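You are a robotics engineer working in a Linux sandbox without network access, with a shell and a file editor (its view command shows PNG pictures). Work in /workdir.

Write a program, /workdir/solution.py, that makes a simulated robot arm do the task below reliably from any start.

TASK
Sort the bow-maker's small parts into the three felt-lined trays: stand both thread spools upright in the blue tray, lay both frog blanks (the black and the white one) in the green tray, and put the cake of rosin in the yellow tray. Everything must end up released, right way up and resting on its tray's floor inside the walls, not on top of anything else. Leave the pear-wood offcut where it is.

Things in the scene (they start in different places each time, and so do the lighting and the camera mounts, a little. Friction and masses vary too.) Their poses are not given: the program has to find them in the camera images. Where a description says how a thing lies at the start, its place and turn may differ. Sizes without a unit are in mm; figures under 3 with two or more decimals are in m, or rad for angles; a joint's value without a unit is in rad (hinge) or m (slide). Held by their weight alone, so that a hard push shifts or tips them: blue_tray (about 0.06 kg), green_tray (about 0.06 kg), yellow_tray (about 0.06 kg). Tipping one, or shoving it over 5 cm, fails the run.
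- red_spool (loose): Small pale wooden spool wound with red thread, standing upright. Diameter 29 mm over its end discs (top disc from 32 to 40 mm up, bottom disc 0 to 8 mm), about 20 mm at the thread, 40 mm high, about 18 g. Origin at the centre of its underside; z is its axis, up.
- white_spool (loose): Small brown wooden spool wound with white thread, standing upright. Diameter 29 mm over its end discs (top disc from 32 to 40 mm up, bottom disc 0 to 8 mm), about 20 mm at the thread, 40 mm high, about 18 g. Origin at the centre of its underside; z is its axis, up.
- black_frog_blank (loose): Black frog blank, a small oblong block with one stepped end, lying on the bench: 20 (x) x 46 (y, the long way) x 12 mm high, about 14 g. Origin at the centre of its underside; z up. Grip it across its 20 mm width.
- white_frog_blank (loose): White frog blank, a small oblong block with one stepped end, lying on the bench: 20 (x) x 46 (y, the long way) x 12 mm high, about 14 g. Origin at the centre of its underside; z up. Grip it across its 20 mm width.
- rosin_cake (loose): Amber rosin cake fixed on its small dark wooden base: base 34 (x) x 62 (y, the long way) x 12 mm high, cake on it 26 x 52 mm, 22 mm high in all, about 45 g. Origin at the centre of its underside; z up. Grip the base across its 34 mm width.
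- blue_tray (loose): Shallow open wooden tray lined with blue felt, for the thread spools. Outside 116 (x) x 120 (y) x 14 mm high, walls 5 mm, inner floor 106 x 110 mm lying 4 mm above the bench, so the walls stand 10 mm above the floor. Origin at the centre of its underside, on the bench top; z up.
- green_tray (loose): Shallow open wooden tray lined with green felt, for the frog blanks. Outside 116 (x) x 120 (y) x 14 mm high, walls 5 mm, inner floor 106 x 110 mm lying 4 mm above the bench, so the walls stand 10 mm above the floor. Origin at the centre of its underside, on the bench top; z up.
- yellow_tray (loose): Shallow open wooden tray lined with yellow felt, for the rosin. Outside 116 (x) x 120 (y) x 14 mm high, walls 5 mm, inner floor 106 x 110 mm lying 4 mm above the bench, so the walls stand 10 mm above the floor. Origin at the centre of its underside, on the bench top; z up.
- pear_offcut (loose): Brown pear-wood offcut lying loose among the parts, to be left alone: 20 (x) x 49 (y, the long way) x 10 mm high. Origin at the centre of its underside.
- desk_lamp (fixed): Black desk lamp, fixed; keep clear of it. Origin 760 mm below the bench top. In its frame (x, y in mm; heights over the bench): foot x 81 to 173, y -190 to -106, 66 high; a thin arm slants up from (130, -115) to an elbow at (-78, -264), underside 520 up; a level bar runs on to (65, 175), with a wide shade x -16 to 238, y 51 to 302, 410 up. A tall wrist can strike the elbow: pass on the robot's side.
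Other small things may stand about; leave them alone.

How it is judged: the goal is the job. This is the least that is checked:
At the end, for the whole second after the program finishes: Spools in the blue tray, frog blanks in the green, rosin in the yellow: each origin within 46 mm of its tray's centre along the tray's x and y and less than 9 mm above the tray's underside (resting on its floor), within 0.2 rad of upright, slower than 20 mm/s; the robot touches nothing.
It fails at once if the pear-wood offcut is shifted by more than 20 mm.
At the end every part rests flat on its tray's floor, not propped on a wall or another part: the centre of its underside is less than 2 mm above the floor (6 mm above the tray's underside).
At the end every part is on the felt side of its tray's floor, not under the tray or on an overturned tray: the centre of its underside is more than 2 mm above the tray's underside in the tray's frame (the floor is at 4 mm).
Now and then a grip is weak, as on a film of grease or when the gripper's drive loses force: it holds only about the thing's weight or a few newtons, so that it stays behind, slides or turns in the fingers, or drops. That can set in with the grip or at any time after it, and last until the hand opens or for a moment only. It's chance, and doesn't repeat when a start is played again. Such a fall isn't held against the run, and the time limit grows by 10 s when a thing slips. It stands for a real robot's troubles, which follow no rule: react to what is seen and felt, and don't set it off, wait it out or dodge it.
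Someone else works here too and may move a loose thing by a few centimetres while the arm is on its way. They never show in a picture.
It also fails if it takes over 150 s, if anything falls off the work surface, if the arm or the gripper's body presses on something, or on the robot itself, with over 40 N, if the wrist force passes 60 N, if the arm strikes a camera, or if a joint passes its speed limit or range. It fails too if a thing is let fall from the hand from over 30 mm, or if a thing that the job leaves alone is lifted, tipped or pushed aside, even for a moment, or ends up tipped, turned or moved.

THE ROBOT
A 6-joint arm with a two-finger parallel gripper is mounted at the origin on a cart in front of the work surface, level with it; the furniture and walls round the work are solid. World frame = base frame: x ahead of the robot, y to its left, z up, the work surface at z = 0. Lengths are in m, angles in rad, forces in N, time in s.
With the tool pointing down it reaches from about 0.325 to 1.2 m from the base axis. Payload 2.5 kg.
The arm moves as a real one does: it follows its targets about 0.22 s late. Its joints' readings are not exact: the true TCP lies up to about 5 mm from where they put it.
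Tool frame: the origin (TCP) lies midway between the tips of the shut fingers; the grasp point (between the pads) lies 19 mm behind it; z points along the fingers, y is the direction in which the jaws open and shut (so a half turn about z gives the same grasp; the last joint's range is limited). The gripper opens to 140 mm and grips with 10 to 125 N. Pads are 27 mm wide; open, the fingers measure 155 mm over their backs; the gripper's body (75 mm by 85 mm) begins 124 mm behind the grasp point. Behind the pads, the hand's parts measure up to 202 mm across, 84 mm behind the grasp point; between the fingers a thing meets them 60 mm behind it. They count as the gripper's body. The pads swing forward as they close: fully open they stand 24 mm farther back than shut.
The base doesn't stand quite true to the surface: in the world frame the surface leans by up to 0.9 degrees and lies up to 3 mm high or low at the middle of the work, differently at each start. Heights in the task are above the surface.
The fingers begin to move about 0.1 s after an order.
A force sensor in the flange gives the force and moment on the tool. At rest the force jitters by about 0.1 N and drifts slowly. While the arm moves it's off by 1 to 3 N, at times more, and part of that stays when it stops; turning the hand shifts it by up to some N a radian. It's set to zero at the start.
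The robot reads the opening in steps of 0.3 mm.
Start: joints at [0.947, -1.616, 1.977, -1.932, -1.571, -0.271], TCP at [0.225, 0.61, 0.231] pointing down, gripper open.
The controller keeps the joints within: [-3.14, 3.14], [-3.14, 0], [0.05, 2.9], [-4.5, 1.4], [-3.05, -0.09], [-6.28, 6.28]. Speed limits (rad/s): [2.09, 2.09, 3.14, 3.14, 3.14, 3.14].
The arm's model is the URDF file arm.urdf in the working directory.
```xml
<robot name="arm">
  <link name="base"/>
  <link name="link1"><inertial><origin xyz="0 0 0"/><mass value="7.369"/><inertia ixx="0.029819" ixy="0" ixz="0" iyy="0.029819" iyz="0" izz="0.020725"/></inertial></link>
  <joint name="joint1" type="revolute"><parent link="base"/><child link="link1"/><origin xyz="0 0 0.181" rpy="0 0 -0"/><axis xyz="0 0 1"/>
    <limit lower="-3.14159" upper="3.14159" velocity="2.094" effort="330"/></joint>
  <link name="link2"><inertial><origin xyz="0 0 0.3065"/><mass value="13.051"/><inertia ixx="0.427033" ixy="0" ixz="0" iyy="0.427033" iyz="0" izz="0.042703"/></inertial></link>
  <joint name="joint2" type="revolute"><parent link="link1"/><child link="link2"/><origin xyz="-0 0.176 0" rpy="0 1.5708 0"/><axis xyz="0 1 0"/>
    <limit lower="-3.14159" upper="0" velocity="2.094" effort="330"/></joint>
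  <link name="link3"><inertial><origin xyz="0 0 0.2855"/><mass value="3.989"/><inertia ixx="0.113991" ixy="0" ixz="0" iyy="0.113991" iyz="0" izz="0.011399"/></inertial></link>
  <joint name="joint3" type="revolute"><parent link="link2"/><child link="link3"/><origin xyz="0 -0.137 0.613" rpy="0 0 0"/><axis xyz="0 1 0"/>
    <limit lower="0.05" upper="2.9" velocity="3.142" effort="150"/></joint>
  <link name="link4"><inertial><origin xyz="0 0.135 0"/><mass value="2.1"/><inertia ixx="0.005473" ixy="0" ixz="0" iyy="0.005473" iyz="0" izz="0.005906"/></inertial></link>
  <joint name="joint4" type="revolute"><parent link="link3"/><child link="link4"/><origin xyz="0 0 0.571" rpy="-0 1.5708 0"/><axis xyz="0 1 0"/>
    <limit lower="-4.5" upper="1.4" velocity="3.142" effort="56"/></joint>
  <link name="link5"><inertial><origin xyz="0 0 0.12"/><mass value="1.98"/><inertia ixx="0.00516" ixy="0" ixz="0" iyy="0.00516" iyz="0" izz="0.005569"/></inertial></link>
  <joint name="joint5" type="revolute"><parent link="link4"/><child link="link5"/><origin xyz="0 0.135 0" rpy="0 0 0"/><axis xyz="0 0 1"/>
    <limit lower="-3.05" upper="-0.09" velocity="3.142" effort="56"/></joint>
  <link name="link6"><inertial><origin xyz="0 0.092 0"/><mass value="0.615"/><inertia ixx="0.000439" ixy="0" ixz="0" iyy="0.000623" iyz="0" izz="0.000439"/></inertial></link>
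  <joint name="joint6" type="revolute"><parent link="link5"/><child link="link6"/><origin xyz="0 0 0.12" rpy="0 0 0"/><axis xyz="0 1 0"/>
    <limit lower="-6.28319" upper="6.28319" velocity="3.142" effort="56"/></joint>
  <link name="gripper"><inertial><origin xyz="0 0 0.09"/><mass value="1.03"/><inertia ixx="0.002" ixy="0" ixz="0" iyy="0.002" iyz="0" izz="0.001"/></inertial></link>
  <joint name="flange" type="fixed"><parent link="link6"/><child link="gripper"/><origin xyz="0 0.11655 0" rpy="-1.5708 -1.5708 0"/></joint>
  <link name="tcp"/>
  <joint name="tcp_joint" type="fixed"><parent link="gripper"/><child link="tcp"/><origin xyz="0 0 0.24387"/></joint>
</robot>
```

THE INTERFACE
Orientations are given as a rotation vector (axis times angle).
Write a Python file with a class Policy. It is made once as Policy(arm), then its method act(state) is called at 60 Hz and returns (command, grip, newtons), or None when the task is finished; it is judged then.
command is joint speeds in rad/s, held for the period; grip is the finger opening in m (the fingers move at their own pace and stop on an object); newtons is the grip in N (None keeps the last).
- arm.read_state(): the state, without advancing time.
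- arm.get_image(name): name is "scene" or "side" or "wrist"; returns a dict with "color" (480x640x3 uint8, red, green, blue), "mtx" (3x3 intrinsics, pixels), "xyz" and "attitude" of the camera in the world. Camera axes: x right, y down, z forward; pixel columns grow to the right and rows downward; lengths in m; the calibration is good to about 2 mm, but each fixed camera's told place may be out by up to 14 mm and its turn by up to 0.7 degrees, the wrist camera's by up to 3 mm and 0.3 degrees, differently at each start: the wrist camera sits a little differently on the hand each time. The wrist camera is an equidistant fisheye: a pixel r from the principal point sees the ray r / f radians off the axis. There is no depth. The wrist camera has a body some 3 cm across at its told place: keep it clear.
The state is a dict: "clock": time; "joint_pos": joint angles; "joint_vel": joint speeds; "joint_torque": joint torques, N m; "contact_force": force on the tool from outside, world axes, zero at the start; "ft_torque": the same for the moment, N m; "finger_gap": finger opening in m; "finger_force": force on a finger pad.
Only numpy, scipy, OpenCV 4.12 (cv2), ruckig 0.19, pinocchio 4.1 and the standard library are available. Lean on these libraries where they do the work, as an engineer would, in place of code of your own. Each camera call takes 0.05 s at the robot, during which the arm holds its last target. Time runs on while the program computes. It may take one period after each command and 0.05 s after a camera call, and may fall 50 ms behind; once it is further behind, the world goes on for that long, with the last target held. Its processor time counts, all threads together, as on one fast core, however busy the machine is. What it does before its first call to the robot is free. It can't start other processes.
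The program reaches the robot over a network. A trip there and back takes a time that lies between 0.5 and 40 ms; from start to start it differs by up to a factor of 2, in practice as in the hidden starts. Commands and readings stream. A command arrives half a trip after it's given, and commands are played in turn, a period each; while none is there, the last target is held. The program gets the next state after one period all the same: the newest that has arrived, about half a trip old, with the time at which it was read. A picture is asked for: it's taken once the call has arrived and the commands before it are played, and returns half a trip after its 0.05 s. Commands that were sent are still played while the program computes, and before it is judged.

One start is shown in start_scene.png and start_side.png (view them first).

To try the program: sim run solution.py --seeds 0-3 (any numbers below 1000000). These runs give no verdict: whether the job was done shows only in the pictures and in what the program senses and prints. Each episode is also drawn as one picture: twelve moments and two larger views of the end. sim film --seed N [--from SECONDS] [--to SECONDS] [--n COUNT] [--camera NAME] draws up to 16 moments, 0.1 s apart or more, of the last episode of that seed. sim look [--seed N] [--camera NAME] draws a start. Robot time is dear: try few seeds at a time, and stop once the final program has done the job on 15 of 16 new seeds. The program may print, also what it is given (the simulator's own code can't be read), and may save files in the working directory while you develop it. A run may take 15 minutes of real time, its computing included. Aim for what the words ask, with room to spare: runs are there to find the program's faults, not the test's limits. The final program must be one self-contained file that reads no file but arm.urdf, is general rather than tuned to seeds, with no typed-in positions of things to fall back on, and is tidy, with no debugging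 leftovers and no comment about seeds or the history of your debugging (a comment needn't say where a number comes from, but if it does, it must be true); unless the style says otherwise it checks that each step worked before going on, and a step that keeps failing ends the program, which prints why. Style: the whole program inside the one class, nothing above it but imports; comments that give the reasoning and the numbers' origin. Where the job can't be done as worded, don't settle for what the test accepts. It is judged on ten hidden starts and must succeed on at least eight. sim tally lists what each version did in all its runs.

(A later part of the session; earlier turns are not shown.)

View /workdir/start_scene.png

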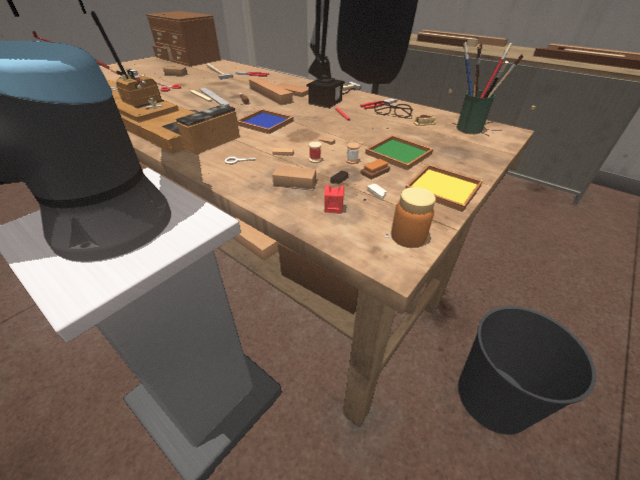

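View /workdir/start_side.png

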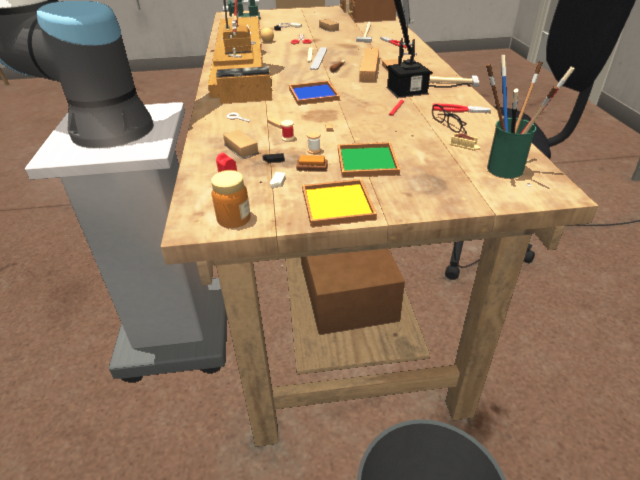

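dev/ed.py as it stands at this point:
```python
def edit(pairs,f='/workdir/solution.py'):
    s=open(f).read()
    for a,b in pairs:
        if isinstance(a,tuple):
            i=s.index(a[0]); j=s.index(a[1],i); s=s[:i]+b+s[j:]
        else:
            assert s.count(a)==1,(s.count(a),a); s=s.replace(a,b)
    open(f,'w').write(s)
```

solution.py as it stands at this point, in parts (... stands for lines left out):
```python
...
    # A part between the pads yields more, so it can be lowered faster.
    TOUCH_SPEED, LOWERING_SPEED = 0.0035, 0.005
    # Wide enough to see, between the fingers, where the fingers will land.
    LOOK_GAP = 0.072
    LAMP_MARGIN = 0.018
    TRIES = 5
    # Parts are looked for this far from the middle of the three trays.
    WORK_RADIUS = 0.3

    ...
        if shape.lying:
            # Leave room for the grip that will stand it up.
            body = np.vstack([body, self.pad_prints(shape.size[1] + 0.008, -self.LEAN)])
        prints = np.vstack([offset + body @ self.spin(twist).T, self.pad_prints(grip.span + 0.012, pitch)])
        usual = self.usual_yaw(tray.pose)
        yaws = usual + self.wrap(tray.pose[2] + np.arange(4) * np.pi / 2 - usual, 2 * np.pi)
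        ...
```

```bash
cd /workdir; cat > dev/e12.py <<'E'
from ed import edit
s=open('/workdir/solution.py').read()
s=s[:s.index("    def sort(")]+'''    def transfer(self, name, grip):
        """One try at a part, which ends with a look at where it has got to."""
        if (yield from self.pick(name, grip)):
            slot = yield from self.carry(name, grip)
            if not (slot and (yield from self.put_down(name, grip, slot))):
                self.say(f"the {name} slipped from the fingers")
        # Fingers that are empty stay shut until they are above everything.
        if self.state["finger_gap"] > 0.004:
            self.gap = max(grip.span, self.state["finger_gap"]) + self.RELEASE_GAP
            yield from self.settle(0.002)
        yield from self.hover_at(self.vantage(name, np.r_[self.things[name].pose[:2], self.pose[2:]]))
        if not (yield from self.look(name)):
            # Not sorted until it has been seen again.
            self.things[name].quality = 0
        self.say(f"the {name} is {'in' if self.is_sorted(name) else 'not yet in'} its tray")

    def job(self):
        yield from self.explore()
        tries, put_off = dict.fromkeys(self.TRAY_OF, 0), set()
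        while todo := [name for name in self.TRAY_OF if not self.is_sorted(name)]:
            # A dropped part keeps its turn, as it may be lying on another.
            name = min(todo, key=lambda name: name in put_off or self.things[name].quality == 0)
            if tries[name] == self.TRIES:
                raise RuntimeError(f"the {name} is not in its tray after {self.TRIES} tries")
            tries[name] += 1
            grip = yield from self.sight(name)
            if self.is_sorted(name):
                continue
            if grip.blocked and len(todo) > 1 and name not in put_off and name not in self.handled:
                self.say(f"the {name} is hemmed in; the others go first")
                put_off.add(name)
            else:
                yield from self.transfer(name, grip)
        self.say("all five parts are in their trays")
'''
open('/workdir/solution.py','w').write(s)
edit([("    LOOK_GAP = 0.072\n","    LOOK_GAP = 0.072\n    # The fingers open only this much to let go, as a tray's wall is near.\n    RELEASE_GAP = 0.012\n"),
("self.pad_prints(grip.span + 0.012, pitch)","self.pad_prints(grip.span + self.RELEASE_GAP, pitch)")])
E
cd dev; python3 e12.py; cd ..; cat solution.py | sed -n 1,480p
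```

```bash
cd /workdir; sed -n '481,$p' solution.py
```

```text
import itertools
from types import SimpleNamespace

import cv2
import numpy as np
import pinocchio as pin
import ruckig
from scipy import ndimage, optimize


class Policy:
    """Sorts the bow-maker's parts into their trays.

    The wrist camera finds things by fitting their known shapes to the picture,
    and the force sensor finds the height of the bench. Each part is looked at
    just before it is gripped, each tray just before a part goes in, and each
    part again after release; whatever is not right is fetched again.

    The job is a generator that yields one joint target per period. A hand pose
    is (x, y, z, yaw, pitch): yaw is the heading of the tool's x axis (the
    camera's side), pitch tips the fingers from the vertical towards that side.
    A thing's pose is (x, y, heading of its long axis). Units: m, rad, s, N.
    """

    DT = 1 / 60

    # Tall parts go first, so that the flat ones can be carried low.
    TRAY_OF = {"red spool": "blue tray", "white spool": "blue tray",
               "rosin": "yellow tray",
               "black frog": "green tray", "white frog": "green tray"}
    TRAYS = ("blue tray", "green tray", "yellow tray")
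    LOOKALIKE = {"white spool": "white frog", "white frog": "white spool"}

    # From the task's description.
    FLOOR, WALL_TOP = 0.004, 0.014
    PAD_WIDTH, PAD_THICKNESS = 0.027, 0.0075

    # The spools (40 mm) are the tallest things in the work area. Hovering only
    # 20 mm over them keeps the wrist below the lamp's level bar.
    HOVER = 0.060
    # Fingertip height in a grip: 8.5 mm of a 12 mm block is between the pads,
    # and the block meets the tray's floor well before the fingertips could.
    TIP_HEIGHT = 0.0035
    # The gripper's least force, still some 20 times the heaviest part's weight. A
    # part that lands early then slides up the pads below the wrist's 60 N limit.
    GRIP_FORCE = 10.0
    # The arm is stiff and late: a touch at 4 mm/s was measured to peak at 28 N.
    # A part between the pads yields more, so it can be lowered faster.
    TOUCH_SPEED, LOWERING_SPEED = 0.0035, 0.005
    # Wide enough to see, between the fingers, where the fingers will land.
    LOOK_GAP = 0.072
    # The fingers open only this much to let go, as a tray's wall is near.
    RELEASE_GAP = 0.012
    LAMP_MARGIN = 0.018
    TRIES = 5
    # Parts are looked for this far from the middle of the three trays.
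    WORK_RADIUS = 0.3

    # Viewpoints on the robot's side of the lamp. The first looks out at the lamp;
    # the rest are spread so that each spool shows its thread from some slant.
    SURVEY = ((0.46, 0.14, 0.24, 0.0, 0.58),
              (0.39, 0.08, 0.18, 0.0, 0.1),
              (0.40, -0.14, 0.18, 0.0, 0.1),
              (0.40, -0.36, 0.18, 0.0, 0.1))

    # Closer viewpoints in between, for a part that has been missed.
    SEARCH = ((0.40, -0.03, 0.12, 0.0, 0.1), (0.40, -0.25, 0.12, 0.0, 0.1))

    # A toppled spool is stood up by gripping it with the hand pitched 45 degrees
    # one way and releasing it pitched 45 degrees the other. Both times the hand
    # leans to the robot's right, the one side on which nothing tall stands.
    LEAN, LEAN_HEADING = np.pi / 4, -np.pi / 2

    # The clutter map: 2 mm cells over the bench in front of the robot.
    MAP_CORNER, MAP_CELL, MAP_SIZE = np.array([0.24, -0.54]), 0.002, (280, 420)

    def __init__(self, arm):
        cv2.setNumThreads(1)
        self.arm = arm
        self.model = pin.buildModelFromUrdf("arm.urdf")
        self.data = self.model.createData()
        self.tcp = self.model.getFrameId("tcp")
        self.shapes = self.make_shapes()
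        self.things = {}
        self.handled = []  # The parts that have been gripped, the latest last.
        self.clutter = np.zeros(self.MAP_SIZE, np.float32)
        self.cells = self.MAP_CORNER + self.MAP_CELL * np.moveaxis(np.indices(self.MAP_SIZE), 0, -1)
        self.camera_shift = np.zeros(3)
        # The bench as a plane (height, slope in x, slope in y) about the middle
        # of the work. 2.5 sigma covers the task's 3 + 5 mm and 0.9 degrees.
        self.middle = np.zeros(2)
        self.plane = np.zeros(3)
        self.plane_cov = np.diag([0.0035, 0.008, 0.008]) ** 2
        self.state = self.q = self.pose = None
        self.gap = 0.14
        self.steps = self.job()

    def act(self, state):
        self.state = state
        if self.q is None:
            self.q = np.array(state["joint_pos"])
            hand = self.forward(self.q)
            self.pose = np.r_[hand.translation, np.arctan2(hand.rotation[1, 0], hand.rotation[0, 0]), 0.0]
        try:
            q = next(self.steps)
        except StopIteration:
            return None
        except RuntimeError as why:
            self.say(f"giving up: {why}")
            return None
        speeds, self.q = (q - self.q) / self.DT, q
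        return speeds, self.gap, self.GRIP_FORCE

    def say(self, text):
        print(f"{self.state['clock']:6.1f} s  {text}")

    # ---------------------------------------------------------------- shapes

    @staticmethod
    def box(length, width, bottom, top):
        """Corners and edge midpoints, since the fisheye bends long edges."""
        return np.array([(i * length / 2, j * width / 2, z) for z in (bottom, top)
                         for i in (-1, 0, 1) for j in (-1, 0, 1) if i or j])

    @staticmethod
    def drum(diameter, bottom, top):
        turn = np.linspace(0, 2 * np.pi, 20, endpoint=False)
        return np.array([(diameter / 2 * np.cos(a), diameter / 2 * np.sin(a), z)
                         for z in (bottom, top) for a in turn])

    def make_shapes(self):
        """For each thing, the ways it may lie; the first is the right way up.

        A shape is a list of coloured convex solids. The first solid has the
        key colour, by which the thing is picked out of a picture. `turns` are
        the headings, from that of a patch of key colour, at which to try a fit.
        """
        def shape(size, *solids, round=False, lying=False, turns=(0,)):
            colours = list(dict.fromkeys(colour for colour, _ in solids))
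            return SimpleNamespace(size=np.array(size), solids=solids, colours=colours,
                                   round=round, lying=lying, turns=np.radians(turns))

        box, drum = self.box, self.drum
        shapes = {}
        for name, thread, wood in (("red spool", "red", "pale"), ("white spool", "grey", "wood")):
            # In pictures the thread looks fuller than its stated 20 mm.
            solids = [(thread, drum(0.026, 0.005, 0.035)),
                      (wood, drum(0.029, 0.0, 0.005)), (wood, drum(0.029, 0.035, 0.040))]
            fallen = [(colour, points[:, ::-1] + (-0.020, 0, 0.0145)) for colour, points in solids]
            shapes[name] = [shape((0.029, 0.029, 0.040), *solids, round=True),
                            shape((0.040, 0.029, 0.029), *fallen, lying=True, turns=(0, 45, 90, 135))]
        # A frog's body and nose in mm, as measured in pictures taken from above.
        frog = [np.array([(x, y, z) for x, y in plan for z in (0, 12)]) / 1000
                for plan in ([(-14, -10), (20.5, -10), (23, 0), (23, 10), (-14, 10)],
                             [(-14, -4), (-23, 6), (-20, 10), (-14, 10)])]
        for colour in ("black", "white"):
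            flat = [(colour, points) for points in frog]
            upside_down = [(colour, points * (1, -1, 1)) for points in frog]
            shapes[colour + " frog"] = [shape((0.046, 0.020, 0.012), *flat, turns=(0, 180)),
                                        shape((0.046, 0.020, 0.012), *upside_down, lying=True, turns=(0, 180)),
                                        shape((0.046, 0.012, 0.020), (colour, box(0.042, 0.012, 0, 0.020)), lying=True)]
        shapes["rosin"] = [shape((0.062, 0.034, 0.022), ("amber", box(0.052, 0.026, 0.012, 0.022)),
                                 ("brown", box(0.062, 0.034, 0, 0.012)))]
        # The walls hide part of the felt. What shows is centred halfway up them.
        for name in self.TRAYS:
            shapes[name] = [shape((0.120, 0.116, self.WALL_TOP), (name.split()[0], box(0.110, 0.106, 0.009, 0.009)),
                                  ("brown", box(0.120, 0.116, 0, self.WALL_TOP)), turns=(0, 90))]
        # The lamp about the centre of its foot. The elbow and the bar's end are
        # the task's; the slanting arm is two rods, measured in pictures.
        self.lamp_line = np.array([(0.012, 0.012, 0.12), (-0.181, -0.117, 0.53),
                                   (-0.205, -0.116, 0.55), (-0.062, 0.323, 0.55)])
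        rods = [("darkest", np.vstack([box(0.011, 0.011, 0, 0) + end for end in ends]))
                for ends in (((0.030, 0.022, 0.12), (-0.018, -0.016, 0.24)),
                             ((0.016, -0.005, 0.12), (-0.033, -0.061, 0.24)))]
        shapes["lamp"] = [shape((0.092, 0.084, 0.066), ("black", box(0.084, 0.080, 0, 0.066)), *rods,
                                turns=(-45, -15, 15, 45))]
        return shapes

    @staticmethod
    def spin(angle):
        c, s = np.cos(angle), np.sin(angle)
        return np.array([[c, -s], [s, c]])

    @staticmethod
    def wrap(angle, period):
        return (angle + period / 2) % period - period / 2

    def to_world(self, points, pose, base):
        return np.column_stack([points[:, :2] @ self.spin(pose[2]).T + pose[:2], points[:, 2] + base])

    def outside_by(self, thing, points):
        """Signed distance of points on the bench from a thing's outline."""
        local = (points - thing.pose[:2]) @ self.spin(thing.pose[2])
        if thing.shape.round:
            return np.linalg.norm(local, axis=-1) - thing.shape.size[0] / 2
        over = np.abs(local) - thing.shape.size[:2] / 2
        return np.linalg.norm(np.maximum(over, 0), axis=-1) + np.minimum(over.max(axis=-1), 0)

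    def room(self, points, *but):
        """Distance of points from the nearest tray wall or part, save those named."""
        least = np.full(points.shape[:-1], np.inf)
        for name, thing in self.things.items():
            if name not in but:
                distance = self.outside_by(thing, points)
                if name in self.TRAYS:
                    distance = np.abs(distance + 0.0025) - 0.0025
                least = np.minimum(least, distance)
        return least

    def outline(self, shape):
        if shape.round:
            return self.drum(shape.size[0], 0, 0)[:20, :2]
        return self.box(*shape.size[:2], 0, 0)[:8, :2]

    def pad_prints(self, gap, pitch=0.0):
        """Points under both fingertips, in the hand's level frame. Pitched fingers
        are still as low as a spool 45 mm back from their tips."""
        back, front = -self.PAD_WIDTH / 2, self.PAD_WIDTH / 2
        reach = np.linspace(back - 0.032 * (pitch > 0), front + 0.032 * (pitch < 0), 7)
        return np.array([(x, side * (gap / 2 + y)) for side in (-1, 1) for x in reach for y in (0, self.PAD_THICKNESS)])

    @staticmethod
    def pad_setback(gap):
        """How far behind the TCP the tips stand: a 100 mm link, angled so as to
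        give the task's 24 mm at the full 140 mm opening."""
        return 0.1 * (np.cos(0.049) - np.sqrt(1 - (gap / 0.2 - 0.049) ** 2))

    def tip_drop(self, gap, pitch):
        """How far below the TCP the fingers' lowest corner hangs."""
        return self.PAD_WIDTH / 2 * abs(np.sin(pitch)) - self.pad_setback(gap) * np.cos(pitch)

    # ----------------------------------------------------------------- bench

    def bench(self, xy):
        return self.plane @ np.r_[1, xy - self.middle]

    def bench_doubt(self, xy):
        """How far the bench may lie from where it is believed to be."""
        row = np.r_[1, xy - self.middle]
        return 2.5 * np.sqrt(row @ self.plane_cov @ row) + 0.0007

    def ground(self, xy):
        """Height of what a part would rest on: the bench or a tray's floor."""
        in_tray = any(self.outside_by(self.things[name], xy) < 0 for name in self.TRAYS if name in self.things)
        return self.bench(xy) + self.FLOOR * in_tray

    def note_touch(self, xy, height):
        """Kalman update of the plane, unless something else was touched."""
        surprise = height - self.ground(xy)
        if abs(surprise) < self.bench_doubt(xy) + 0.001:
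            row = np.r_[1, xy - self.middle]
            gain = self.plane_cov @ row / (row @ self.plane_cov @ row + 0.0005 ** 2)
            self.plane += gain * surprise
            self.plane_cov -= np.outer(gain, row @ self.plane_cov)

    # ---------------------------------------------------------------- vision

    @staticmethod
    def project(view, points):
        ray = (points - view.origin) @ view.axes
        off_axis = np.hypot(ray[..., 0], ray[..., 1]) + 1e-9
        scale = np.arctan2(off_axis, ray[..., 2]) / off_axis
        return ray[..., :2] * scale[..., None] * view.focal + view.centre

    @staticmethod
    def back_project(view, pixels, height):
        flat = (pixels - view.centre) / view.focal
        angle = np.linalg.norm(flat, axis=-1, keepdims=True)
        ray = np.concatenate([flat * np.sinc(angle / np.pi), np.cos(angle)], axis=-1) @ view.axes.T
        return view.origin[:2] + ray[..., :2] * (height - view.origin[2]) / np.minimum(ray[..., 2:], -1e-3)

    @staticmethod
    def fill(canvas, pixels, value):
        hull = cv2.convexHull(np.round(pixels * 16).astype(np.int32))
        cv2.fillConvexPoly(canvas, hull, value, shift=4)

    def make_view(self, image):
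        hand = self.forward(self.state["joint_pos"]).copy()
        matrix = image["mtx"]
        view = SimpleNamespace(origin=image["xyz"] + hand.rotation @ self.camera_shift,
                               axes=pin.exp3(np.array(image["attitude"])),
                               focal=np.diag(matrix)[:2], centre=matrix[:2, 2],
                               hand=hand, gap=self.state["finger_gap"])
        # Adding 8 levels keeps the noise of near-black pixels out of the ratios.
        view.log = np.log(cv2.GaussianBlur(image["color"].astype(np.float32), (0, 0), 0.8) + 8)
        return view

    def hand_pixels(self, view, points):
        return self.project(view, np.array(points) @ view.hand.rotation.T + view.hand.translation)

    def align_camera(self, view):
        """The camera sits up to 3 mm from its told place. Shift it until the
        edges of the black fingertips fall where they are known to be."""
        half, tip, front = view.gap / 2, -self.pad_setback(view.gap), self.PAD_WIDTH / 2
        dark, light = [], []
        for side, t in itertools.product((-1, 1), np.linspace(0.15, 0.85, 8)):
            along = front * (2 * t - 1)
            across = side * (half + t * self.PAD_THICKNESS)
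            dark += [(along, side * (half + 0.0007), tip), (front - 0.0007, across, tip)]
            light += [(along, side * (half - 0.0007), tip), (front + 0.0007, across, tip)]
        brightness = np.exp(view.log.mean(axis=-1) - np.median(view.log))

        def contrast(shift):
            inner, outer = (ndimage.map_coordinates(brightness, self.hand_pixels(view, edge - shift).T[::-1], order=1)
                            for edge in (np.array(dark), np.array(light)))
            return (inner - outer).mean()

        rough = optimize.brute(contrast, [(-0.003, 0.003)] * 3, Ns=5, finish=None)
        best = optimize.minimize(contrast, rough, method="Nelder-Mead", options=dict(
            initial_simplex=rough + 0.0007 * np.eye(4, 3), xatol=1e-4, fatol=np.inf))
        if best.fun > -0.1 or np.abs(best.x).max() > 0.007:
            raise RuntimeError("the fingertips are not where the wrist camera should see them")
        self.camera_shift = best.x

    def classify(self, view):
        """Gives the view a 0..1 map per colour, and a mask of what the hand hides.

        Ratios of the channels hardly change in shadow, and taking them relative
        to the bench removes the light's tint. The bounds lie between the values
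        measured on each material under several lightings.
        """
        red, green, blue = cv2.split(view.log)
        u, v, light = red - green, green - blue, (red + green + blue) / 3
        sample = np.stack([plane[:260:4, ::4].ravel() for plane in (u, v, light)], axis=1)
        bench = np.median(sample, axis=0)
        for spread in (0.12, 0.06):
            bench = np.median(sample[np.abs(sample - bench)[:, :2].max(axis=1) < spread], axis=0)
        u, v, light = u - bench[0], v - bench[1], light - bench[2]
        warm = u + v
        darkest = min(np.percentile(light[:260:4, ::4], 2), -0.5)

        def ramp(x, zero, one):
            return np.clip((x - zero) / (one - zero), 0, 1)

        greyish = ramp(warm, -0.85, -0.65) * ramp(u, -0.42, -0.30) * ramp(u, 0.25, 0.10)
        # Glare can lift black to a shadow's brightness. It then is still less warm
        # than a shadow, and much darker than its surroundings.
        around = cv2.medianBlur((50 * (light[::2, ::2] + 3)).clip(0, 255).astype(np.uint8), 41)
        around = cv2.resize(around, light.shape[::-1]).astype(np.float32) / 50 - 3
        dark = np.max([ramp(light, -0.90, -1.15),
                       ramp(light, -0.50, -0.72) * ramp(light + 3 * warm, -0.70, -0.95),
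                       ramp(light - around, -0.35, -0.50) * ramp(warm, -0.01, -0.06)], axis=0)
        view.maps = {
            "blue": ramp(v, -0.35, -0.50) * ramp(u, -0.22, -0.36),
            "green": ramp(v, -0.20, -0.05) * ramp(u, -0.32, -0.50),
            "yellow": ramp(v, 0.25, 0.45) * ramp(u, 0.11, 0.05) * ramp(u, -0.40, -0.25),
            "amber": ramp(v, 0.22, 0.40) * ramp(u, 0.07, 0.14),
            "brown": ramp(warm, 0.10, 0.24) * ramp(v, 0.50, 0.30) * ramp(u, 0.0, 0.08),
            # Thread is seen on a shaded side, where glare washes its colour out.
            "red": ramp(u - v, 0.10, 0.24) * ramp(u, 0.12, 0.22),
            "grey": ramp(warm, -0.10, -0.22) * ramp(light, -1.0, -0.80) * greyish,
            "white": ramp(warm, -0.15, -0.27) * ramp(light, -0.90, -0.70) * greyish,
            "black": cv2.medianBlur(dark * ramp(u, -0.70, -0.50) * ramp(v, -0.80, -0.60) * ramp(u, 0.25, 0.10), 5),
            # Only the lamp's rods are this dark beyond the bench, where the floor is dim.
            "darkest": ramp(light, 0.6 * darkest, 0.85 * darkest),
            "pale": ramp(warm, 0.0, -0.09) * ramp(light, -0.90, -0.70) * greyish,
            "wood": ramp(warm, 0.0, 0.09) * ramp(warm, 0.40, 0.25)}
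        # Loose bits of wood are warmer than the bench; so are its stains, but those are darker.
        woody = cv2.GaussianBlur(warm + 0.25 * np.clip(light, -0.25, 0.1), (0, 0), 1.2)
        view.odd = np.maximum(ramp(woody, 0.05, 0.10), ramp(warm, -0.14, -0.24))
        # What may surround a part: bench, felt or a tray's wall.
        view.backdrop = np.max([ramp(np.abs(warm), 0.2, 0.1)]
                               + [view.maps[colour] for colour in ("blue", "green", "yellow", "brown")], axis=0)

        # Boxes a little larger than the pads and the links behind them.
        hidden = np.zeros(u.shape, np.uint8)
        hidden[385:] = 1
        half, tip = view.gap / 2, -self.pad_setback(view.gap)
        pad = [(y, z) for y in (half - 0.0015, half + 0.0095) for z in (tip + 0.001, tip - 0.06)]
        links = [(half + 0.002, tip - 0.053), (half + 0.042, tip - 0.053), (0.1, -0.15), (0.01, -0.15)]
        for side, (depth, profile) in itertools.product((-1, 1), ((0.0155, pad), (0.018, links))):
            self.fill(hidden, self.hand_pixels(view, [(x, side * y, z) for x in (-depth, depth) for y, z in profile]), 1)
        view.seen = (1 - hidden).astype(np.float32)
        return view

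    def draw(self, view, shape, pose, base, canvas, corner=(0, 0)):
        """Paints the number, from 1, of each solid's colour, with the nearer solids on top."""
        solids = [(shape.colours.index(colour) + 1, self.to_world(points, pose, base))
                  for colour, points in reversed(shape.solids)]
        # A spool's solids can hide each other either way round.
        if len(solids) > 2:
            solids.sort(key=lambda solid: -np.linalg.norm(solid[1].mean(axis=0) - view.origin))
        for number, points in solids:
            pixels = self.project(view, points) - corner
            # OpenCV fills half a pixel beyond the outline.
            spokes = pixels - pixels.mean(axis=0)
            self.fill(canvas, pixels - 0.5 * spokes / np.hypot(*spokes.T)[:, None].clip(1), number)
        return canvas

    def fit(self, view, shape, guess, lift=0.0, rounds=3):
        """Moves a shape from a guess until it best covers its own colours."""
        base = self.ground(guess[:2]) + lift
        pixels = self.project(view, self.to_world(np.vstack([points for _, points in shape.solids]), guess, base))
        low = np.maximum(pixels.min(axis=0).astype(int) - 26, 0)
        high = np.minimum(pixels.max(axis=0).astype(int) + 26, view.seen.shape[::-1])
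        if (high - low).min() < 26:
            return None
        window = np.s_[low[1]:high[1], low[0]:high[0]]
        seen = view.seen[window]
        maps = [view.maps[colour][window] * seen for colour in shape.colours]
        gains = [2 * colour - seen for colour in maps]
        # Steps of 3 mm, at the shape's rim too; a round shape has no heading.
        steps = np.diag([0.003, 0.003, 0.006 / shape.size[0]])[:2 if shape.round else 3]

        def labels(x):
            return self.draw(view, shape, guess + x @ steps, base, np.zeros(seen.shape, np.uint8), low)

        def loss(x):
            drawn = labels(x)
            return -sum(gain[drawn == i + 1].sum() for i, gain in enumerate(gains))

        n = len(steps)
        best = optimize.minimize(loss, np.zeros(n), method="Nelder-Mead", options=dict(
            initial_simplex=np.eye(n + 1, n) - 0.3, xatol=0.1, fatol=np.inf, maxfev=100))
        pose = guess + best.x @ steps
        if rounds > 1 and np.abs(best.x).max() > 2.5:
            # It has come near the window's edge: go on in a new window.
            return self.fit(view, shape, pose, lift, rounds - 1)

        drawn = labels(best.x)
        whole = drawn > 0
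        core = ndimage.binary_erosion(drawn == 1) * seen
        ring = (cv2.dilate(whole.astype(np.uint8), np.ones((13, 13), np.uint8)) > whole) * seen
        if min(core.sum(), ring.sum()) < 10:
            return None
        # A good fit has the key colour where it should be and not around it,
        # its other colours right, and a likely backdrop.
        # Thin lines, as where felt blends into wood, do not count against it.
        rest = (drawn > 1) * seen
        spill = cv2.erode(maps[0], np.ones((3, 3), np.uint8)) * (ring + rest)
        overlap = (maps[0] * core).sum() / (core.sum() + spill.sum())
        match = (maps[-1] * rest).sum() / max(rest.sum(), 1) if len(maps) > 1 else overlap
        backdrop = (view.backdrop[window] * ring).sum() / ring.sum()
        in_frame = ((pixels > 4) & (pixels < np.subtract(view.seen.shape[::-1], 4))).all(axis=1).mean()
        return SimpleNamespace(shape=shape, pose=pose, score=-best.fun,
                               quality=overlap * np.sqrt(match * backdrop), sight=in_frame * seen[whole].mean())

    def blobs(self, view, name):
        """Rough poses of the patches of a thing's key colour that have a likely size."""
        shape = self.shapes[name][0]
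        colour, points = shape.solids[0]
        mask = (view.maps[colour] * view.seen > 0.5).astype(np.uint8)
        mask = cv2.morphologyEx(mask, cv2.MORPH_OPEN, np.ones((3, 3), np.uint8))
        expected = np.prod(np.ptp(points, axis=0)[:2])
        for contour in cv2.findContours(mask, cv2.RETR_EXTERNAL, cv2.CHAIN_APPROX_SIMPLE)[0]:
            edge = self.back_project(view, contour[:, 0], points[:, 2].mean())
            centre, (a, b), degrees = cv2.minAreaRect(edge.astype(np.float32))
            # Of an upright spool's thread only a crescent may show.
            if (0.06 if shape.round else 0.4) < a * b / expected < 3.5 and 0.3 < np.hypot(*centre) < 0.95:
                yield np.r_[centre, np.radians(degrees) + (a < b) * np.pi / 2]

    def find_lamp(self, view):
        """Fits the lamp to each big black patch on the bench, its elbow towards the robot."""
        shape, elbow = self.shapes["lamp"][0], self.lamp_line[2]
        pixels = np.moveaxis(np.indices(view.seen.shape)[::-1], 0, -1)
        ranges = np.linalg.norm(self.back_project(view, pixels, 0) - view.origin[:2], axis=-1)
        # The floor shows beyond about 0.5 m; a wide median strips off thin things.
        mask = cv2.medianBlur(((view.maps["black"] * view.seen > 0.5) & (ranges < 0.45)).astype(np.uint8), 25)
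        count, labels, stats, centres = cv2.connectedComponentsWithStats(mask)
        fits = []
        for i in range(1, count):
            if stats[i, cv2.CC_STAT_AREA] > 800:
                # The patch's near edge is the foot's, and lies on the bench.
                away = self.back_project(view, centres[i], 0) - view.origin[:2]
                xy = view.origin[:2] + away / np.linalg.norm(away) * (ranges[labels == i].min() + shape.size[0] / 2)
                heading = np.arctan2(-xy[1], -xy[0]) - np.arctan2(elbow[1], elbow[0])
                fits.append(self.fit_any_way(view, "lamp", np.r_[xy, heading]))
        return max((fit for fit in fits if fit and fit.quality > 0.2), key=lambda fit: fit.score, default=None)

    def fit_any_way(self, view, name, guess):
        """The best fit near a guess, over the ways the thing may lie."""
        # Only a part that has been handled can have fallen over.
        shapes = self.shapes[name] if name in self.handled else self.shapes[name][:1]
        # An upright spool's thread shows on the camera's side of its axis.
        away = (guess[:2] - view.origin[:2]) / np.linalg.norm(guess[:2] - view.origin[:2])
        fits = (self.fit(view, shape, guess + np.r_[0.007 * shape.round * away, turn])
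                for shape in shapes for turn in shape.turns)
        # It takes a clearly better fit to believe that a part has fallen over.
        return max(filter(None, fits), key=lambda fit: fit.score - 0.08 * abs(fit.score) * fit.shape.lying, default=None)
```

```text
    def detect(self, view, name, near=None, within=np.inf):
        """The best fit of a thing in a view, or None."""
        guesses = [guess for guess in self.blobs(view, name)
                   if near is None or np.linalg.norm(guess[:2] - near) < within]
        least_quality, least_sight = 0.45, 0.5
        if name in self.TRAYS and name in self.things:
            # A known tray may be mostly hidden by the hand and by parts.
            guesses.append(self.things[name].pose)
            least_quality, least_sight = 0.2, 0.3
        fits = []
        for guess in guesses:
            fit = self.fit_any_way(view, name, guess)
            if fit and fit.quality > least_quality and fit.sight > least_sight and not self.is_taken(name, fit):
                rival = name in self.LOOKALIKE and self.fit_any_way(view, self.LOOKALIKE[name], guess)
                if not rival or rival.quality < fit.quality:
                    fits.append(fit)
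        return max(fits, key=lambda fit: fit.quality * fit.sight, default=None)

    def is_taken(self, name, fit):
        """A part that has never been lifted cannot be where another part is."""
        return name in self.TRAY_OF and name not in self.handled and any(
            self.outside_by(self.things[other], fit.pose[:2]) < 0.8 * fit.shape.size[1] / 2
            for other in self.TRAY_OF if other != name and other in self.things and self.things[other].quality > fit.quality)

    def seat_in_hand(self, view, name, grip):
        """How far towards the camera the held part seems to sit, or None."""
        hand = view.hand.translation
        guess = np.r_[hand[:2] + self.spin(self.pose[3]) @ grip.held[:2], self.pose[3] + grip.held[2]]
        fit = self.fit(view, self.things[name].shape, guess, hand[2] - grip.rise - self.ground(guess[:2]))
        if fit and fit.quality > 0.4:
            return ((fit.pose[:2] - hand[:2]) @ self.spin(self.pose[3]))[0]
        return None

    def map_clutter(self, view):
        """Records what is neither bench nor a known thing: the offcut and the like."""
        known = np.zeros(view.seen.shape, np.uint8)
        for thing in self.things.values():
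            self.draw(view, thing.shape, thing.pose, self.ground(thing.pose[:2]), known)
        usable = view.seen * (cv2.dilate(known, np.ones((9, 9), np.uint8)) == 0)
        points = np.dstack([self.cells, np.full(self.MAP_SIZE, self.plane[0] + 0.006)])
        pixels = self.project(view, points).astype(np.float32)
        odd, usable = (cv2.remap(layer, pixels, None, cv2.INTER_LINEAR) for layer in (view.odd, usable))
        # Only from a steep view, in which things hide little behind them.
        steep = np.linalg.norm(self.cells - view.origin[:2], axis=-1) < 0.7 * view.origin[2]
        self.clutter = np.where(steep & (usable > 0.99), odd, self.clutter)

    def clutter_at(self, points, blur):
        smooth = cv2.GaussianBlur(self.clutter, (0, 0), blur / self.MAP_CELL)
        cells = np.moveaxis((points - self.MAP_CORNER) / self.MAP_CELL, -1, 0)
        return ndimage.map_coordinates(smooth, cells, order=1, cval=1.0)

    def photograph(self):
        yield from self.settle(0.0015)
        return self.make_view(self.arm.get_image("wrist"))

    def look(self, wanted, held=None):
        """Takes a picture and refreshes one thing, and any others close to the hand.

        Returns the view, or None if the wanted thing was not found in it.
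        """
        view = self.classify((yield from self.photograph()))
        found = False
        for name in self.things:
            thing = self.things[name]
            if name == wanted or (name != held and self.outside_by(thing, self.pose[:2]) < 0.08):
                # A thing may have been moved a few centimetres, or have rolled.
                fit = self.detect(view, name, thing.pose[:2], 0.12 if name == wanted else 0.06)
                if fit and (name == wanted or fit.sight > 0.7):
                    if name in self.TRAYS:
                        self.move_contents(thing, fit, held)
                    self.update(name, fit)
                    found |= name == wanted
        if not held:
            self.map_clutter(view)
        return view if found else None

    def update(self, name, fit):
        """Stores a sighting. A toppled spool's heading is made to point to its top."""
        if name in self.things and fit.shape.lying and self.shapes[name][0].round:
            # Its ends look alike, but it topples top first from where it stood or fell.
            before = self.things[name]
            top = self.spin(before.pose[2])[:, 0] if before.shape.lying else fit.pose[:2] - before.pose[:2]
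            fit.pose[2] += np.pi * (top @ self.spin(fit.pose[2])[:, 0] < 0)
        self.things[name] = fit

    def move_contents(self, tray, now, held):
        """The parts in a tray that has been moved will have gone with it."""
        if np.linalg.norm(now.pose[:2] - tray.pose[:2]) > 0.008:
            turn = self.wrap(now.pose[2] - tray.pose[2], np.pi / 2)
            for name in self.TRAY_OF:
                part = self.things[name]
                if name != held and self.outside_by(tray, part.pose[:2]) < 0:
                    part.pose = np.r_[now.pose[:2] + self.spin(turn) @ (part.pose[:2] - tray.pose[:2]), part.pose[2] + turn]

    # ---------------------------------------------------------------- motion

    def forward(self, q):
        pin.framesForwardKinematics(self.model, self.data, np.asarray(q))
        return self.data.oMf[self.tcp]

    def inverse(self, pose, q):
        """Newton steps from q, which keep the arm in the posture it has."""
        rotation = pin.rpy.rpyToMatrix(np.pi, -pose[4], pose[3])
        for _ in range(30):
            now = self.forward(q)
            error = np.r_[pose[:3] - now.translation, pin.log3(rotation @ now.rotation.T)]
            size = np.linalg.norm(error)
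            if size < 1e-6:
                if (self.model.lowerPositionLimit + 0.03 < q).all() and (q < self.model.upperPositionLimit - 0.03).all():
                    return q
                break
            jacobian = pin.computeFrameJacobian(self.model, self.data, q, self.tcp, pin.LOCAL_WORLD_ALIGNED)
            q = q + np.linalg.solve(jacobian, error * min(1, 0.5 / size))
        raise RuntimeError(f"the hand cannot reach {np.round(pose, 3)}")

    def lamp_room(self, poses):
        """Least gap between the lamp's arm and balls enclosing the wrist, hand and camera."""
        least, q = np.inf, self.q
        for pose in poses:
            q = self.inverse(pose, q)
            hand = self.forward(q)
            wrist1, wrist2, wrist3 = (self.data.oMi[joint].translation for joint in (4, 5, 6))
            on_hand = np.array([(0.069, -0.010, -0.224), (0, 0, -0.28), (0, 0, -0.21),
                                (0, 0.04, -0.12), (0, -0.04, -0.12)])
            centres = np.vstack([wrist1, wrist2, wrist3, on_hand @ hand.rotation.T + hand.translation])
            radii = (0.07, 0.06, 0.06, 0.025, 0.05, 0.05, 0.05, 0.05)
            # The two rods lie within 30 mm of the lamp's centre line.
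            gaps = np.linalg.norm(centres[:, None] - self.lamp, axis=-1).min(axis=1) - radii - 0.03
            least = min(least, gaps.min())
        return least

    @staticmethod
    def curve(start, end, bow, s):
        """Poses along a parabola whose middle lies `bow` off the straight line."""
        s = np.asarray(s)[..., None]
        return start + s * (end - start) + 4 * s * (1 - s) * np.r_[bow, np.zeros(5 - len(bow))]

    def command(self, pose):
        self.pose = np.array(pose, float)
        return self.inverse(self.pose, self.q)

    def move(self, end, speed=0.3, bow=(), stop=None):
        """A jerk-limited move. If stop() comes true it ends there and returns False."""
        start, end = self.pose.copy(), np.array(end, float)
        marks = self.curve(start, end, bow, np.linspace(0, 1, 11))
        # A radian of turn counts as 0.17 m, so 0.3 m/s allows 1.8 rad/s.
        length = 10 * np.linalg.norm(np.diff(marks, axis=0) * (1, 1, 1, 0.17, 0.3), axis=1).max()
        if length < 1e-5:
            return True
        # No joint may need more than 70 % of its speed limit.
        joints = list(itertools.accumulate(marks[1:], lambda q, mark: self.inverse(mark, q), initial=self.q))
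        length = max(length, 10 * speed / 0.7 * np.abs(np.diff(joints, axis=0) / self.model.velocityLimit).max())
        timer, plan, step = ruckig.Ruckig(1, self.DT), ruckig.InputParameter(1), ruckig.OutputParameter(1)
        plan.target_position = [length]
        plan.max_velocity, plan.max_acceleration, plan.max_jerk = [speed], [3.5 * speed], [30 * speed]
        working = True
        while working:
            if stop and stop():
                return False
            if np.linalg.norm(self.state["contact_force"]) > 40:
                yield from self.recoil()
                raise RuntimeError("the hand ran into something")
            working = timer.update(plan, step) == ruckig.Result.Working
            step.pass_to_input(plan)
            yield self.command(self.curve(start, end, bow, min(step.new_position[0] / length, 1)))
        return True

    def at_height(self, z):
        return np.r_[self.pose[:2], z, self.pose[3:]]

    def hand_position(self):
        return self.forward(self.state["joint_pos"]).translation.copy()

    def settle(self, tolerance, stop=None):
        """Waits until the arm has caught up and the fingers have stopped."""
        gaps = []
        for _ in range(120):
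            gaps.append(self.state["finger_gap"])
            fingers = abs(gaps[-1] - self.gap) < 0.001 or (len(gaps) > 10 and abs(gaps[-1] - gaps[-11]) < 0.0005)
            caught_up = (np.linalg.norm(self.hand_position() - self.pose[:3]) < tolerance
                         and np.abs(self.state["joint_pos"] - self.q).max() < 8 * tolerance)
            if (fingers and caught_up) or (stop and stop()):
                return
            yield self.q

    def recoil(self):
        """The target runs ahead of the arm: pull it back to just above the arm."""
        start, end = self.pose.copy(), np.r_[self.hand_position() + (0, 0, 0.001), self.pose[3:]]
        count = max(2, int(np.linalg.norm(end - start) / 0.003))
        for pose in np.linspace(start, end, count + 1)[1:]:
            yield self.command(pose)

    def touch_down(self, lowest, speed):
        """Creeps down to a contact and returns the TCP's height there, or None."""
        forces = []
        while self.pose[2] > lowest:
            # The sensor's offset wanders, so a contact is a rise over its recent level.
            forces.append(self.state["contact_force"][2])
            if forces[-1] - np.median(forces[-30:]) > 3.0 or forces[-1] > 12.0:
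                height = self.hand_position()[2]
                yield from self.recoil()
                return height
            yield self.command(self.at_height(self.pose[2] - speed * self.DT))
        return None

    def route(self, end, load=None):
        """The bow of a short way round the lamp, and how high a load must go on it.

        A load is kept off other things where it can be, as it might drop.
        """
        start, s = self.pose, np.linspace(0, 1, 25)
        span = end[:2] - start[:2]
        across = np.array([-span[1], span[0]]) / (np.linalg.norm(span) + 1e-9)
        options = []
        for offset in (0, 0.02, -0.02, 0.04, -0.04, 0.06, -0.06, 0.09, -0.09):
            poses = self.curve(start, end, offset * across, s)
            path = poses[:, :2]
            steps = np.linalg.norm(np.gradient(path, axis=0), axis=1)
            # Closer in than 0.38 m the arm nears the inner limit of its reach.
            cost, top = steps.sum() + 10 * max(0, 0.38 - np.linalg.norm(path, axis=1).min()), 0.0
            if load:
                clutter = self.clutter_at(path, 0.015)
                cost += 4 * steps @ clutter
                # Clutter of unknown height is given 35 mm.
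                top = 0.035 * (clutter.max() > 0.12)
                for name, thing in self.things.items():
                    if name not in (load, self.TRAY_OF[load]):
                        over = self.outside_by(thing, path) < 0.042
                        cost += 2 * steps @ over
                        top = max(top, thing.shape.size[2] * over.any())
            options.append((cost, offset * across, top, poses))
        best = None
        for _, bow, top, poses in sorted(options, key=lambda option: option[0]):
            room = self.lamp_room(poses[::2])
            if best is None or room > best[0]:
                best = room, bow, top
            if room > self.LAMP_MARGIN:
                break
        if best[0] < 0:
            raise RuntimeError("there is no way past the lamp")
        return best[1:]

    def hover_at(self, pose):
        """Takes the empty hand up, and over to above a pose."""
        end = np.r_[pose[:2], self.bench(pose[:2]) + self.HOVER, pose[3:]]
        if self.pose[2] < self.bench(self.pose[:2]) + self.HOVER - 0.005:
            yield from self.move(self.at_height(self.bench(self.pose[:2]) + self.HOVER), 0.15)
        self.gap = self.LOOK_GAP
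        yield from self.move(end, bow=self.route(end)[0])

    def vantage(self, name, hand, farther=0.0):
        """Where the hand hovers to look at a part that is under a given hand pose."""
        # Going 30 mm past a spool slants the view enough to show its thread.
        past = 0.03 * self.things[name].shape.round + farther
        xy = hand[:2] + self.spin(hand[3]) @ (past, 0)
        return np.r_[xy, self.bench(xy) + self.HOVER, hand[3], 0]

    def first_clear_of_lamp(self, name, options):
        """The cheapest option that clears the lamp, low down, hovering and looking."""
        for option in sorted(options, key=lambda option: option.cost):
            poses = [option.hand + (0, 0, self.bench(option.hand[:2]) + z, 0, 0) for z in (0, self.HOVER)]
            if self.lamp_room(poses + [self.vantage(name, option.hand)]) > self.LAMP_MARGIN:
                return option
        raise RuntimeError(f"the lamp is in the way of every hand pose for the {name}")

    # -------------------------------------------------------------- planning

    def usual_yaw(self, xy):
        """The heading to prefer. Either has the jaws along the bench, clear of the
        tall things at its near edge. Near the back, where the lamp and other
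        tall things stand, the camera is turned inwards."""
        return -np.pi if xy[0] > self.lamp[0, 0] - 0.17 else 0.0

    def ways_to_grip(self, name):
        """Each way as (yaw, pitch, shift along the pads, width gripped, cost)."""
        part = self.things[name]
        length, width = part.shape.size[:2]
        if part.shape.round:
            return [(yaw, 0.0, 0.0, width, 0.0) for yaw in np.radians(np.arange(0, 360, 10))]
        across, lengthwise = part.pose[2] + np.array([0, np.pi]), part.pose[2] + np.array([0.5, -0.5]) * np.pi
< truncated lines 281-318 >
...[self.TRAY_OF[name]], self.things[name].shape
        mate_to_come = any(other != name and goal == self.TRAY_OF[name] and not self.is_sorted(other)
                           for other, goal in self.TRAY_OF.items())
        offset, twist, pitch = grip.held[:2], grip.held[2], -grip.hand[4]
        body = self.outline(shape)
        if shape.lying:
            # Leave room for the grip that will stand it up.
            body = np.vstack([body, self.pad_prints(shape.size[1] + 0.008, -self.LEAN)])
        prints = np.vstack([offset + body @ self.spin(twist).T, self.pad_prints(grip.span + self.RELEASE_GAP, pitch)])
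        usual = self.usual_yaw(tray.pose)
        yaws = usual + self.wrap(tray.pose[2] + np.arange(4) * np.pi / 2 - usual, 2 * np.pi)
        if shape.lying or pitch:
            lean = yaws + (np.pi if pitch else twist)
            yaws = yaws[[np.cos(lean - self.LEAN_HEADING).argmax()]]
        options = []
        for yaw, dx, dy in itertools.product(yaws, *[(0, 0.012, -0.012, 0.022, -0.022, 0.028, -0.028)] * 2):
            turn = self.spin(yaw)
            slot = turn @ (dx, dy)
            xy = tray.pose[:2] + slot - turn @ offset
            option = SimpleNamespace(hand=np.r_[xy, 0, yaw, pitch], prints=xy + prints @ turn.T, room=np.inf)
            if mate_to_come:
                mate = SimpleNamespace(shape=shape, pose=np.r_[tray.pose[:2] - slot, yaw + twist])
                option.room = self.outside_by(mate, option.prints).min()
            option.cost = 0.004 * abs(yaw - usual) + 0.03 * np.hypot(dx, dy)
            if keep_heading:
                option.cost += 0.005 * abs(yaw - self.pose[3]) + 0.1 * np.linalg.norm(xy - self.pose[:2])
            options.append(option)
        rooms = self.room(np.array([option.prints for option in options]), name).min(axis=1)
        for option, room in zip(options, rooms):
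            option.cost += 5 * max(0, 0.007 - room) - min(room, option.room, 0.015)
            option.room = room
        slot = self.first_clear_of_lamp(name, options)
        if slot.room < 0.002:
            raise RuntimeError(f"no room for the {name} in its tray")
        return slot

    def is_sorted(self, name):
        """Right way up, within the walls and clear of other parts, as last seen."""
        part, tray = self.things[name], self.things[self.TRAY_OF[name]]
        edge = part.pose[:2] + self.outline(part.shape) @ self.spin(part.pose[2]).T
        # Of two parts that overlap, the one released later is on top and to blame.
        # A part may touch a wall; the 1 mm allows for the error of the fit.
        later = self.handled[self.handled.index(name):] if name in self.handled else [name]
        return (part.quality > 0 and not part.shape.lying and self.outside_by(tray, edge).max() < -0.004
                and self.room(edge, *later).min() > -0.001)

    # --------------------------------------------------------------- the job

    def survey(self, viewpoints):
        views = []
        for viewpoint in viewpoints:
            yield from self.move(viewpoint, 0.35)
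            views.append(self.classify((yield from self.photograph())))
        return views

    def best_sighting(self, views, name, near=None, within=np.inf):
        fits = (self.detect(view, name, near, within) for view in views)
        return max(filter(None, fits), key=lambda fit: fit.quality * fit.sight, default=None)

    def identify(self, views):
        """Finds the lamp and the trays, then the parts, which lie among the trays."""
        lamp = self.find_lamp(views[0])
        if lamp is None:
            raise RuntimeError("cannot find the lamp")
        corners = self.to_world(self.lamp_line, lamp.pose, 0)
        self.lamp = np.vstack([np.linspace(a, b, 40) for a, b in zip(corners, corners[1:])])
        for name in self.TRAYS:
            tray = self.best_sighting(views, name)
            if tray is None:
                raise RuntimeError(f"cannot find the {name}")
            self.things[name] = tray
        self.middle = np.mean([self.things[name].pose[:2] for name in self.TRAYS], axis=0)
        for name in self.TRAY_OF:
            part = self.best_sighting(views, name, self.middle, self.WORK_RADIUS)
            if part:
                self.things[name] = part
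        for view in views:
            self.map_clutter(view)

    def explore(self):
        self.align_camera((yield from self.photograph()))
        # Up over the jig beside the start, then round on the robot's side.
        yield from self.move(self.pose + (-0.02, -0.03, 0.07, 0, 0), 0.35)
        yield from self.move(self.SURVEY[0], 0.4, bow=(-0.02, -0.02, 0.035))
        self.identify((yield from self.survey(self.SURVEY)))
        yield from self.move(self.at_height(self.HOVER + 0.02) + (0.02, 0.04, 0, 0, -self.pose[4]))
        for name in self.TRAY_OF:
            if name not in self.things:
                yield from self.search(name)

    def search(self, name):
        """Looks over the whole work area for a part that was not where it was expected."""
        self.say(f"searching for the {name}")
        yield from self.hover_at(np.array(self.SEARCH[0]))
        self.gap = 0.14
        for viewpoint in self.SEARCH + self.SURVEY[:0:-1]:
            fit = self.best_sighting((yield from self.survey([viewpoint])), name, self.middle, self.WORK_RADIUS + 0.05)
            if fit:
                self.update(name, fit)
                yield from self.move(self.SEARCH[0])
                yield from self.move(self.at_height(self.HOVER + 0.02))
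                return
        raise RuntimeError(f"cannot find the {name} in any way it could be gripped")

    def sight(self, name):
        """Hovers over a part until a fresh picture agrees with the planned grip."""
        grip, farther = self.plan_grip(name), 0.0
        for _ in range(5):
            yield from self.hover_at(self.vantage(name, grip.hand, farther))
            if (yield from self.look(name)):
                grip = self.plan_grip(name, keep_heading=True)
                off = self.vantage(name, grip.hand, farther) - self.pose
                if np.linalg.norm(off[:2]) < 0.015 and abs(off[3]) < 0.4:
                    return grip
            elif not farther:
                # From a little way off, the fingers, shadow and glare fall elsewhere.
                farther = 0.015 if self.things[name].shape.round else -0.04
            else:
                yield from self.search(name)
                grip, farther = self.plan_grip(name), 0.0
        raise RuntimeError(f"no steady sight of the {name}")

    def holding(self, name, grip):
        """Whether the part is between the fingers; if so, notes where it now is."""
        held = self.state["finger_gap"] > 0.55 * grip.span
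        if held:
            xy = self.hand_position()[:2] + self.spin(self.pose[3]) @ grip.held[:2]
            self.things[name].pose = np.r_[xy, self.pose[3] + grip.held[2]]
        return held

    def pick(self, name, grip):
        """Feels for the ground on both sides of the part and grips just above it."""
        part, xy, pitch = self.things[name], grip.hand[:2], grip.hand[4]
        self.handled = [other for other in self.handled if other != name] + [name]
        self.gap = grip.gap
        yield from self.move(np.r_[xy, self.pose[2], grip.hand[3:]], 0.2)
        yield from self.settle(0.004)
        expected, doubt = self.ground(xy) + self.tip_drop(grip.gap, pitch), self.bench_doubt(xy)
        # A dropped part may have come to rest on top of another.
        perch = max([self.things[other].shape.size[2] for other in self.TRAY_OF
                     if other != name and self.outside_by(self.things[other], part.pose[:2]) < 0], default=0.0)
        # Where a finger might land on something, creep from above it.
        yield from self.move(self.at_height(expected + doubt + max(perch, self.WALL_TOP * grip.doubtful)), 0.12)
        yield from self.settle(0.0005)
        touch = yield from self.touch_down(expected - doubt - 0.006, self.TOUCH_SPEED)
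        if touch is None:
            raise RuntimeError(f"no bench felt beside the {name}")
        felt = touch - self.tip_drop(grip.gap, pitch)
        if perch:
            felt = max(felt, self.ground(xy) + perch)
        elif not pitch:
            self.note_touch(xy, felt)
        yield from self.move(self.at_height(felt + self.TIP_HEIGHT + self.tip_drop(grip.span, pitch)), 0.05)
        self.gap = 0.0
        yield from self.settle(0.0005)
        # The pads give, so the opening reads up to 3 mm under the part's width.
        if not -0.005 < self.state["finger_gap"] - grip.span < 0.003:
            self.say(f"the fingers closed to {1000 * self.state['finger_gap']:.0f} mm on the {name}")
            return False

        # Where the part sits in the hand: the jaws have centred and squared it.
        # `rise` is the TCP's height above the part's underside at release.
        along = ((part.pose[:2] - xy) @ self.spin(grip.hand[3]))[0]
        if pitch:
            grip.rise, grip.held, grip.seat = part.shape.size[0] / 2 - along, np.zeros(3), None
            part.shape = self.shapes[name][0]
        else:
            twist = 0 if part.shape.round else np.pi / 2 * np.round((part.pose[2] - grip.hand[3]) / (np.pi / 2))
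            grip.rise, grip.held = self.pose[2] - self.ground(xy) - perch, np.array([along, 0, twist])
            grip.seat = self.seat_in_hand(self.classify((yield from self.photograph())), name, grip)
        return True

    def carry(self, name, grip):
        """Takes the part to above its slot. Returns the slot, or None if it was lost."""
        def lost():
            return not self.holding(name, grip)

        tray = self.TRAY_OF[name]
        slot, short = self.plan_slot(name, grip), 0.0
        for _ in range(4):
            xy = slot.hand[:2] - self.spin(slot.hand[3]) @ (short, 0)
            end = np.r_[xy, self.bench(xy) + self.HOVER, slot.hand[3:]]
            bow, top = self.route(end, name)
            # Low and slow, so that a drop is gentle; yet even a part that has
            # slid down to the fingertips clears the tray's wall.
            height = max(self.WALL_TOP + self.things[name].shape.size[2] + 0.004, top + grip.rise + 0.008)
            end[2] = self.bench(xy) + height + 0.5 * self.bench_doubt(xy)
            lifted = self.at_height(max(self.pose[2], self.bench(self.pose[:2]) + height))
            if not ((yield from self.move(lifted, 0.1, stop=lost)) and (yield from self.move(end, 0.16, bow, lost))):
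                return None
            if slot.hand[4]:
                # A pitched hand hides the tray, but has only just left it.
                slot.sag = 0.008
                return slot
            view = yield from self.look(tray, held=name)
            if lost():
                return None
            if not view:
                # From short of the tray, the hand hides less of it.
                short = 0.05
                continue
            slot = self.plan_slot(name, grip, keep_heading=True)
            off = slot.hand - self.pose
            if np.linalg.norm(off[:2]) < 0.012 + short and abs(off[3]) < 0.2:
                slot.sag = self.sag(view, name, grip)
                return slot
        raise RuntimeError(f"no steady sight of the {tray}")

    def sag(self, view, name, grip):
        """How far the part may have slid down in the fingers since it was gripped."""
        height, seat = self.things[name].shape.size[2], self.seat_in_hand(view, name, grip)
        if seat is None or grip.seat is None:
            return height
        # The camera looks along the fingers at a slant of 1 in 3, so a part that
        # slides down them seems to move towards it. Allow for more than that.
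        return np.clip(5 * (abs(seat - grip.seat) - 0.0003), 0, height)

    def put_down(self, name, grip, slot):
        """Lowers the part until the floor is felt. False if it was lost on the way."""
        xy = slot.hand[:2]
        rest, doubt = self.ground(xy) + grip.rise, self.bench_doubt(xy)
        yield from self.move(np.r_[xy, self.pose[2], slot.hand[3:]], 0.1)
        level = self.state["contact_force"][2]

        def landed():
            return self.state["contact_force"][2] - level > 7

        def interrupted():
            return not self.holding(name, grip) or landed()

        yield from self.move(self.at_height(min(self.pose[2], rest + doubt + slot.sag)), 0.07, stop=interrupted)
        yield from self.settle(0.0005, interrupted)
        if interrupted():
            yield from self.recoil()
        else:
            height = yield from self.touch_down(rest - doubt - 0.006, self.LOWERING_SPEED)
            if height is None:
                raise RuntimeError(f"no floor felt under the {name}")
            # In a weak grip the part slides up, and it is the fingertips that touch.
            if slot.sag < 0.002 and self.state["finger_force"] > 0.7 * self.GRIP_FORCE:
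                self.note_touch(xy, height - grip.rise)
        return self.holding(name, grip)

    def transfer(self, name, grip):
        """One try at a part, which ends with a look at where it has got to."""
        if (yield from self.pick(name, grip)):
            slot = yield from self.carry(name, grip)
            if not (slot and (yield from self.put_down(name, grip, slot))):
                self.say(f"the {name} slipped from the fingers")
        # Fingers that are empty stay shut until they are above everything.
        if self.state["finger_gap"] > 0.004:
            self.gap = max(grip.span, self.state["finger_gap"]) + self.RELEASE_GAP
            yield from self.settle(0.002)
        yield from self.hover_at(self.vantage(name, np.r_[self.things[name].pose[:2], self.pose[2:]]))
        if not (yield from self.look(name)):
            # Not sorted until it has been seen again.
            self.things[name].quality = 0
        self.say(f"the {name} is {'in' if self.is_sorted(name) else 'not yet in'} its tray")

    def job(self):
        yield from self.explore()
        tries, put_off = dict.fromkeys(self.TRAY_OF, 0), set()
        while todo := [name for name in self.TRAY_OF if not self.is_sorted(name)]:
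            # A dropped part keeps its turn, as it may be lying on another.
            name = min(todo, key=lambda name: name in put_off or self.things[name].quality == 0)
            if tries[name] == self.TRIES:
                raise RuntimeError(f"the {name} is not in its tray after {self.TRIES} tries")
            tries[name] += 1
            grip = yield from self.sight(name)
            if self.is_sorted(name):
                continue
            if grip.blocked and len(todo) > 1 and name not in put_off and name not in self.handled:
                self.say(f"the {name} is hemmed in; the others go first")
                put_off.add(name)
            else:
                yield from self.transfer(name, grip)
        self.say("all five parts are in their trays")
```

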